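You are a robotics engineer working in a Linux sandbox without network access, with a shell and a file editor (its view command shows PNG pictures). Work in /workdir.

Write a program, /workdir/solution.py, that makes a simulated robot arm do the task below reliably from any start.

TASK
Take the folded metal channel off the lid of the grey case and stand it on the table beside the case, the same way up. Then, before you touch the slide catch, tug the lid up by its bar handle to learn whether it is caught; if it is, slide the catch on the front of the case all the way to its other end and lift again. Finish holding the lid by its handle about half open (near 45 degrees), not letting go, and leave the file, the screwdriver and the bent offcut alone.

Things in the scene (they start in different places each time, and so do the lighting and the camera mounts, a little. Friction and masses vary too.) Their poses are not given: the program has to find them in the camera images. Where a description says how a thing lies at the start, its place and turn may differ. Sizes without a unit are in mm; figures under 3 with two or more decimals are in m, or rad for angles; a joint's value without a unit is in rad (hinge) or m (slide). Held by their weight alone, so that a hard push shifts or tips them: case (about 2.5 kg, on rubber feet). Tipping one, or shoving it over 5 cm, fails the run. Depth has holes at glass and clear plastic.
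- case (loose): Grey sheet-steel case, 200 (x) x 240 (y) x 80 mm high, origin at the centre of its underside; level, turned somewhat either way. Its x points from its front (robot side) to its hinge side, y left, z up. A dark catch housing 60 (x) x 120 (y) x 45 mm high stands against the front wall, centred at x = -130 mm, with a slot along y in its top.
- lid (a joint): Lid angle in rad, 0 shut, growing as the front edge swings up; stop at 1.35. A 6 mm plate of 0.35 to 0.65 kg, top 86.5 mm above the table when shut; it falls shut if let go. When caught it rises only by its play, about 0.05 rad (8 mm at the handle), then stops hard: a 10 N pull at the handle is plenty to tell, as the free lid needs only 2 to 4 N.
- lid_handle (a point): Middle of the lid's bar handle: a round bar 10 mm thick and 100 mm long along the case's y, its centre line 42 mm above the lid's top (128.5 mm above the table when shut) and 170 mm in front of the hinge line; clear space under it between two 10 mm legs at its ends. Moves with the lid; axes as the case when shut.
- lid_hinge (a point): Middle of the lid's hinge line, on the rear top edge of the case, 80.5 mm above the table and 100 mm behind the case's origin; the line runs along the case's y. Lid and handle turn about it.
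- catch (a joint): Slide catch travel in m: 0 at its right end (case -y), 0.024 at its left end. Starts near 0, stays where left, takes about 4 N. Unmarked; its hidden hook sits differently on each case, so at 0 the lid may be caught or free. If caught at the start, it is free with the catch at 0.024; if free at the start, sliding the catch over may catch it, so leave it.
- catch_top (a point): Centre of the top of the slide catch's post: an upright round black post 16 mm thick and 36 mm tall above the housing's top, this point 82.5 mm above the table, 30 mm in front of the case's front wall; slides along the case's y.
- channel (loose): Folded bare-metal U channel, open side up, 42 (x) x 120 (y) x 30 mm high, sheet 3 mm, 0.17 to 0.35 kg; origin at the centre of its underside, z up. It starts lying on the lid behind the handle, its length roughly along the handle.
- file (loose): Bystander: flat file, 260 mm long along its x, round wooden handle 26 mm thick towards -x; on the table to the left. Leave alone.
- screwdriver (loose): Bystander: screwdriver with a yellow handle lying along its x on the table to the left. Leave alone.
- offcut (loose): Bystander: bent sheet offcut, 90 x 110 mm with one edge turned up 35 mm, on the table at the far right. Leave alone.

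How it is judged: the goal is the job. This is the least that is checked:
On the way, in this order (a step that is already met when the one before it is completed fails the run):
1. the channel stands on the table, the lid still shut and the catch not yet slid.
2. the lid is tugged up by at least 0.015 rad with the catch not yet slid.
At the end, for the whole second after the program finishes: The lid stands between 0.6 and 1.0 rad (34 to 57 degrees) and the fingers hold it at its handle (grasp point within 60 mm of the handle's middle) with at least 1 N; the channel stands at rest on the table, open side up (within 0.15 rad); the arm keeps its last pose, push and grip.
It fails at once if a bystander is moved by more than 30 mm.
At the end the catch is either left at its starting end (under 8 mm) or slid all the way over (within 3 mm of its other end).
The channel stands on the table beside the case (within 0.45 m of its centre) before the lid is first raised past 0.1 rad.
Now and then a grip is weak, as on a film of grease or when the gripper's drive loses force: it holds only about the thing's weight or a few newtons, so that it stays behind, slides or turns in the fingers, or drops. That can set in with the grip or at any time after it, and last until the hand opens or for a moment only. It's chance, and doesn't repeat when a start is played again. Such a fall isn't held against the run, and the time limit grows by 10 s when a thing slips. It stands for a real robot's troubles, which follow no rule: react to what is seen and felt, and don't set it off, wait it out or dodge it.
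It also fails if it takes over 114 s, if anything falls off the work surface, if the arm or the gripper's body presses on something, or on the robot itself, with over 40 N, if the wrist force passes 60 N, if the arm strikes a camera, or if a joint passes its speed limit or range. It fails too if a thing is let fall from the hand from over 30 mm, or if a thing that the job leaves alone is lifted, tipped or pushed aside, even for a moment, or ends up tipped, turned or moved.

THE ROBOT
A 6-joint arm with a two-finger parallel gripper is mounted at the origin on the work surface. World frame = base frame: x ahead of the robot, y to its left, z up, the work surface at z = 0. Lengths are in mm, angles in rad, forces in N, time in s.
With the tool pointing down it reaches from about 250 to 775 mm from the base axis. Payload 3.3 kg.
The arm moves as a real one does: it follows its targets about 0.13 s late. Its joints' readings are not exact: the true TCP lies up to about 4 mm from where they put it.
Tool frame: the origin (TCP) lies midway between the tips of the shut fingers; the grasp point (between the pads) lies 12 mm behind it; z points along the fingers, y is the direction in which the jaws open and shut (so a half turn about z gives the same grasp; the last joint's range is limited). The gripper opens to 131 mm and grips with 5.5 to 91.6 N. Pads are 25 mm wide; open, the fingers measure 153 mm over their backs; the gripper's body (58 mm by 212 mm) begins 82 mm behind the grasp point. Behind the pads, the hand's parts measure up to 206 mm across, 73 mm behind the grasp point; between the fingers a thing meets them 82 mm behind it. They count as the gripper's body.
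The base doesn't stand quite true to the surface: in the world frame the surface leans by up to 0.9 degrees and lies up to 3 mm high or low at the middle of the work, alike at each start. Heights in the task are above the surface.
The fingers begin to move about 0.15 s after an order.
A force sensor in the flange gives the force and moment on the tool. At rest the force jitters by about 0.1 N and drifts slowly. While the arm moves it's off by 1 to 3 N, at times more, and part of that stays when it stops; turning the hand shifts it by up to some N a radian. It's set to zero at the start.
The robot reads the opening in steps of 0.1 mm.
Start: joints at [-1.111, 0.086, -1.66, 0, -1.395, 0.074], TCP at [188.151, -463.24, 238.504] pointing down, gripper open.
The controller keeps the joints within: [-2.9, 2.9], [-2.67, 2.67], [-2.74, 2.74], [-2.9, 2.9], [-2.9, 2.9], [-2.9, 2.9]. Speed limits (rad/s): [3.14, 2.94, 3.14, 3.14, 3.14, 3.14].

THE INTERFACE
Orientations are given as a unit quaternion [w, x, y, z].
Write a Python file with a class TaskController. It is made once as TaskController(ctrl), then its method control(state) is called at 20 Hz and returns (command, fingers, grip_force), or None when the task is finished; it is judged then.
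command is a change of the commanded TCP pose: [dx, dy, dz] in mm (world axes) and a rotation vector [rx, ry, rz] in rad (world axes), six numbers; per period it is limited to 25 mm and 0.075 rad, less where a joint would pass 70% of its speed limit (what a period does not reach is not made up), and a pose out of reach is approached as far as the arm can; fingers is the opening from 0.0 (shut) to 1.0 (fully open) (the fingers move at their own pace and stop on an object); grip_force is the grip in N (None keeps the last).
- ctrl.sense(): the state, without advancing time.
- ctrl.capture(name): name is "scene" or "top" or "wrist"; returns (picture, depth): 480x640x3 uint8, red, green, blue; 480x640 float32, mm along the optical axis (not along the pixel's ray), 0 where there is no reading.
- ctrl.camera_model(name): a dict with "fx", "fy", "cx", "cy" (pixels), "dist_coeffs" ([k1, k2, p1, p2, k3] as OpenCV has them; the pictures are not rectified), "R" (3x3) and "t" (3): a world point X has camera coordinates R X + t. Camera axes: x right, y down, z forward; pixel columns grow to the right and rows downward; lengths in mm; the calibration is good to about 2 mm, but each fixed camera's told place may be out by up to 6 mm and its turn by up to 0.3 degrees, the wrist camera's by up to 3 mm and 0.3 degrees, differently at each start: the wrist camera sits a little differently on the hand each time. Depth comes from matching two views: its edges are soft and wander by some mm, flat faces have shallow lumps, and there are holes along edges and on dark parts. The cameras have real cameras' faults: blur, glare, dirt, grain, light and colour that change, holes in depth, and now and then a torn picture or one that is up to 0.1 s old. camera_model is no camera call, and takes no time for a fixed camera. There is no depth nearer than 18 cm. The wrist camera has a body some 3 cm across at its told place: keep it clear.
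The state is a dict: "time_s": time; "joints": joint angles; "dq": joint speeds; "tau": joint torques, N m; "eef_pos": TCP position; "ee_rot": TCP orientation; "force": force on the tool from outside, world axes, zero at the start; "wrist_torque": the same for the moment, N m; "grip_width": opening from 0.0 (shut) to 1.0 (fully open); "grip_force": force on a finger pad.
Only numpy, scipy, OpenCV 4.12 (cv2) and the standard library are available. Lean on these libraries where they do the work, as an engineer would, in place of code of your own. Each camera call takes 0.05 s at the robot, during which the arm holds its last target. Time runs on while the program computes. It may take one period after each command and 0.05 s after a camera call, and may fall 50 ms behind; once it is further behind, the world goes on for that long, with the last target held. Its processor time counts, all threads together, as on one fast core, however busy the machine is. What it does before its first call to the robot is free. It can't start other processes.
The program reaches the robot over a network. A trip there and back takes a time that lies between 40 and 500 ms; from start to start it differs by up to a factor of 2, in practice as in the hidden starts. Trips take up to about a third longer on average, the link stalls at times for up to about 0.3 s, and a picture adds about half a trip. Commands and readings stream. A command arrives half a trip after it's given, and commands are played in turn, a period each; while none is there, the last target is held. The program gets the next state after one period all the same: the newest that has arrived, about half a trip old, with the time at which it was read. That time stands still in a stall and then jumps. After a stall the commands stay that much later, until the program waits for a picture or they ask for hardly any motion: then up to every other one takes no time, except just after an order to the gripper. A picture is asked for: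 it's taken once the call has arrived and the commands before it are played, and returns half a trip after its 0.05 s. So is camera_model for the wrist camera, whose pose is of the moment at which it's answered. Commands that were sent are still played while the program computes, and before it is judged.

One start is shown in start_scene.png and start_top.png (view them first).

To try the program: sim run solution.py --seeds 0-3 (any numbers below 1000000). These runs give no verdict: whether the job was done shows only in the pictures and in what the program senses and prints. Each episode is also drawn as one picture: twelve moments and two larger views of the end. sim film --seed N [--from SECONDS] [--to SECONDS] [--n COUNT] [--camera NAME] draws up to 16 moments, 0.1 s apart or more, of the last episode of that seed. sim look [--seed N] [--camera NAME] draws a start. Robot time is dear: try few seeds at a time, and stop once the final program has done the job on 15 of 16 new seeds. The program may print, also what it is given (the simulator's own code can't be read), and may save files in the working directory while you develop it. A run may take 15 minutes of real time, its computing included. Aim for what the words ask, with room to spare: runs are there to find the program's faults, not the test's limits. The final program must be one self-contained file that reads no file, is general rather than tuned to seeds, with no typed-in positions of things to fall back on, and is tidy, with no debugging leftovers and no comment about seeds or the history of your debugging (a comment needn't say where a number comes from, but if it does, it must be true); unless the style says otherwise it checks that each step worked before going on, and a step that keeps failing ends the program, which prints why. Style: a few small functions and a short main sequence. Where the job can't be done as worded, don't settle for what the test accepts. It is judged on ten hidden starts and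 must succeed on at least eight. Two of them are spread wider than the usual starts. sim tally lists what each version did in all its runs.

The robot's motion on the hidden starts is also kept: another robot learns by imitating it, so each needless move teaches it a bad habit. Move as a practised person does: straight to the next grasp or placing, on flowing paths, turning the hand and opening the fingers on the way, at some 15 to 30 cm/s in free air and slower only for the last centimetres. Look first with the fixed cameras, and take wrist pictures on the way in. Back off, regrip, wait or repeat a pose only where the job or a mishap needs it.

View /workdir/start_scene.png

View /workdir/start_top.png

```bash
cd /workdir; ls -la; sim --help; sim run --help; sim film --help; sim look --help; nproc; python3 -V
```

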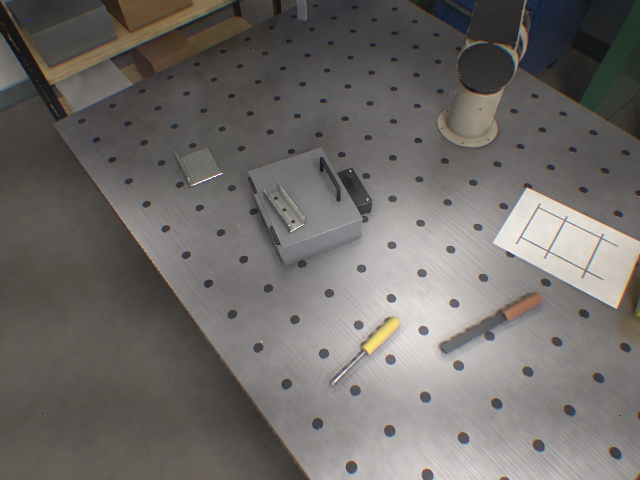

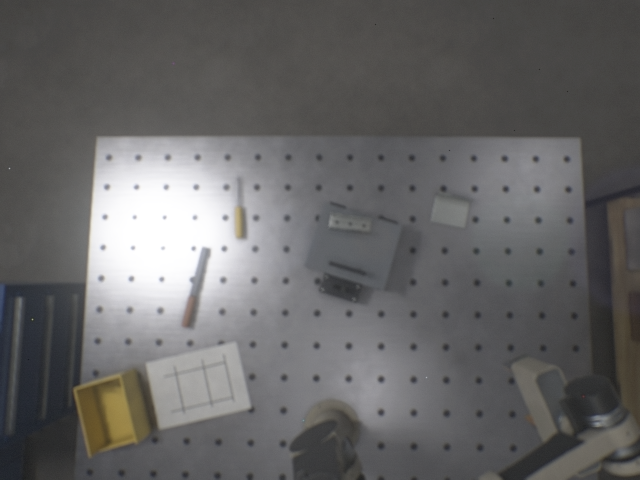

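```text
total 740
drwxr-xr-x  3 agent agent   4096 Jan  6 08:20 .
drwxr-xr-x 23 root  root    4096 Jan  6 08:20 ..
drwxr-xr-x  2 agent agent   4096 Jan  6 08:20 pics
-rw-r--r--  1 agent agent 424476 Jan  1  1970 start_scene.png
-rw-r--r--  1 agent agent 316679 Jan  1  1970 start_top.png
usage: sim [-h] {run,look,film,tally} ...

positional arguments:
  {run,look,film,tally}

options:
  -h, --help            show this help message and exit
usage: sim run [-h] [--seeds SEEDS] [--film] program

positional arguments:
  program

options:
  -h, --help     show this help message and exit
  --seeds SEEDS
  --film
usage: sim film [-h] [--seed SEED] [--from START] [--to STOP] [--n N]
                [--camera CAMERA]

options:
  -h, --help       show this help message and exit
  --seed SEED
  --from START
  --to STOP
  --n N
  --camera CAMERA
usage: sim look [-h] [--seed SEED] [--camera CAMERA]

options:
  -h, --help       show this help message and exit
  --seed SEED
  --camera CAMERA
4
Python 3.13.15
```

```bash
cd /workdir; mkdir -p data; cat > probe.py <<'E'
import numpy as np, pickle, time, os
class TaskController:
    def __init__(s, ctrl):
        s.c=ctrl; d={}
        d['state']=ctrl.sense()
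        for n in ['scene','top','wrist']:
            d[n]=ctrl.capture(n)+(ctrl.camera_model(n),)
            print(n, ctrl.sense()['time_s'], d[n][2])
        print(d['state'])
        k=len(os.listdir('/workdir/data'))
        pickle.dump(d,open(f'/workdir/data/p{k}.pkl','wb'))
    def control(s,st): return None
E
sim run probe.py --seeds 0-2; ls data pics; sim tally
```

```text
seed 0: ran (2.68 s)
  peaks (forces smoothed over 0.04 s; joint_speed as a share of its limit): {'wrist_N': 0.03, 'joint_speed': 0.0}
  printed:
    scene 0.2667 {'fx': 489.59, 'fy': 489.59, 'cx': 316.41, 'cy': 217.19, 'dist_coeffs': array([0., 0., 0., 0., 0.]), 'R': array([[-0.79984531,  0.59993894,  0.01790919],
           [ 0.48034786,  0.65772588, -0.58022634],
           [-0.35987972, -0.45548868, -0.81425835]]), 't': array([ 432.57179451, -229.50473383, 1422.88712008])}
    top 0.6833 {'fx': 390.7, 'fy': 390.15, 'cx': 324.14, 'cy': 242.49, 'dist_coeffs': array([-0.05513,  0.06234, -0.00062,  0.00087, -0.02063]), 'R': array([[-0.0073054 , -0.99996754,  0.00339966],
           [-0.9960675 ,  0.00697663, -0.08832251],
           [ 0.08829593, -0.00403152, -0.99608613]]), 't': array([   7.93744145,  580.64304754, 1187.48662637])}
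    wrist 1.2833 {'fx': 428.82666666666665, 'fy': 431.72, 'cx': 319.5, 'cy': 239.5, 'dist_coeffs': array([-0.06538,  0.06   ,  0.     ,  0.     ,  0.     ]), 'R': array([[-9.26565516e-01, -3.76133398e-01,  1.06834496e-04],
           [-3.62027643e-01,  8.91894441e-01,  2.71035591e-01],
           [-1.02040823e-01,  2.51093555e-01, -9.62569321e-01]]), 't': array([ 14.68383774, 445.23779333, 563.6425608 ])}
    {'time_s': 0.0, 'joints': array([-1.11102128e+00,  8.64825558e-02, -1.66076184e+00,  1.11885893e-04,
           -1.39520051e+00,  7.39597822e-02]), 'dq': array([ 0.00064195, -0.00036368, -0.00097608, -0.0009815 , -0.0017512 ,
            0.00033451]), 'tau': array([ 2.69908769e-01, -2.82045134e+01,  1.91075892e+01, -9.15482231e-01,
            2.38228152e-03,  1.67427717e-03]), 'eef_pos': array([ 188.07971925, -463.03396274,  238.09334232]), 'ee_rot': array([-2.59027838e-04,  8.29546921e-01, -5.58436856e-01, -3.42812952e-04]), 'force': array([0., 0., 0.]), 'wrist_torque': array([-7.9998681e-05, -1.1256070e-03,  6.8089138e-04]), 'grip_force': 0.0, 'grip_width': 1.0002744320780608}
seed 1: ran (2.68 s)
  peaks (forces smoothed over 0.04 s; joint_speed as a share of its limit): {'wrist_N': 0.03, 'joint_speed': 0.0}
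  printed:
    scene 0.2583 {'fx': 489.59, 'fy': 489.59, 'cx': 316.41, 'cy': 217.19, 'dist_coeffs': array([0., 0., 0., 0., 0.]), 'R': array([[-0.77996983,  0.62564458,  0.01469419],
           [ 0.50338099,  0.64115252, -0.57925039],
           [-0.37182609, -0.44440105, -0.81501722]]), 't': array([ 418.48593553, -253.46919654, 1389.26586754])}
    top 0.6417 {'fx': 390.7, 'fy': 390.15, 'cx': 324.14, 'cy': 242.49, 'dist_coeffs': array([-0.05513,  0.06234, -0.00062,  0.00087, -0.02063]), 'R': array([[-2.01076286e-02, -9.99796811e-01, -1.42096858e-03],
           [-9.95009892e-01,  2.01502413e-02, -9.77204263e-02],
           [ 9.77292035e-02, -5.51048243e-04, -9.95212891e-01]]), 't': array([  30.2296784 ,  576.36514914, 1204.78355737])}
    wrist 1.275 {'fx': 428.82666666666665, 'fy': 431.72, 'cx': 319.5, 'cy': 239.5, 'dist_coeffs': array([-0.06538,  0.06   ,  0.     ,  0.     ,  0.     ]), 'R': array([[-9.26565649e-01, -3.76133071e-01,  1.06944082e-04],
           [-3.62027325e-01,  8.91894639e-01,  2.71035365e-01],
           [-1.02040747e-01,  2.51093342e-01, -9.62569384e-01]]), 't': array([ 14.68338741, 445.23817866, 563.64134399])}
    {'time_s': 0.0, 'joints': array([-1.11100259e+00,  8.64996917e-02, -1.66078792e+00,  9.32740253e-05,
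           -1.39519522e+00,  7.40092395e-02]), 'dq': array([-0.00030361,  0.00030287, -0.00077441, -0.00046933,  0.00088   ,
            0.00152759]), 'tau': array([ 2.70823811e-01, -2.82100467e+01,  1.91096777e+01, -9.14855584e-01,
            7.04513126e-03,  3.91587951e-03]), 'eef_pos': array([ 188.07824571, -463.02437022,  238.07360973]), 'ee_rot': array([-2.60456640e-04,  8.29539235e-01, -5.58448259e-01, -3.63834730e-04]), 'force': array([0., 0., 0.]), 'wrist_torque': array([0.01304643, 0.00869712, 0.00491604]), 'grip_force': 0.0, 'grip_width': 1.0002744320780608}
seed 2: ran (2.67 s)
  peaks (forces smoothed over 0.04 s; joint_speed as a share of its limit): {'wrist_N': 0.03, 'joint_speed': 0.0}
  printed:
    scene 0.2583 {'fx': 489.59, 'fy': 489.59, 'cx': 316.41, 'cy': 217.19, 'dist_coeffs': array([0., 0., 0., 0., 0.]), 'R': array([[-0.79050275,  0.61244328, -0.00431633],
           [ 0.49500533,  0.63473949, -0.5933595 ],
           [-0.36065929, -0.47118893, -0.804926  ]]), 't': array([ 450.68148365, -239.89192993, 1420.72490154])}
    top 0.6417 {'fx': 390.7, 'fy': 390.15, 'cx': 324.14, 'cy': 242.49, 'dist_coeffs': array([-0.05513,  0.06234, -0.00062,  0.00087, -0.02063]), 'R': array([[ 0.01492075, -0.9995138 ,  0.0273777 ],
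           [-0.99553381, -0.01740289, -0.09278781],
           [ 0.09321915, -0.02587097, -0.99530944]]), 't': array([  -5.27268303,  583.35703143, 1211.92240811])}
    wrist 1.2583 {'fx': 428.82666666666665, 'fy': 431.72, 'cx': 319.5, 'cy': 239.5, 'dist_coeffs': array([-0.06538,  0.06   ,  0.     ,  0.     ,  0.     ]), 'R': array([[-9.26565649e-01, -3.76133071e-01,  1.06944082e-04],
           [-3.62027325e-01,  8.91894639e-01,  2.71035365e-01],
           [-1.02040747e-01,  2.51093342e-01, -9.62569384e-01]]), 't': array([ 14.68145928, 445.23988602, 563.641011  ])}
    {'time_s': 0.0, 'joints': array([-1.11097742e+00,  8.65003317e-02, -1.66077589e+00,  1.10142249e-04,
           -1.39521557e+00,  7.40242404e-02]), 'dq': array([-4.74125311e-04, -5.50834563e-04,  1.26274819e-03,  8.09219009e-05,
            2.17449044e-04, -6.70914861e-04]), 'tau': array([ 2.69923928e-01, -2.82137662e+01,  1.91074243e+01, -9.15566351e-01,
            2.76516404e-03, -3.05311958e-03]), 'eef_pos': array([ 188.09416204, -463.01520954,  238.07804669]), 'ee_rot': array([-2.69881301e-04,  8.29541247e-01, -5.58445265e-01, -3.63614897e-04]), 'force': array([0., 0., 0.]), 'wrist_torque': array([-0.00020028,  0.00189536,  0.00142928]), 'grip_force': 0.0, 'grip_width': 1.0002744320780608}
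3 run
data:
p0.pkl
p1.pkl
p2.pkl

pics:
version 1, probe.py: 3 runs, on seeds 0-2; peak wrist force 0 N, highest fall 0 mm, largest shift of a thing to be left alone 0 mm
The program as it stands hasn't run.
```

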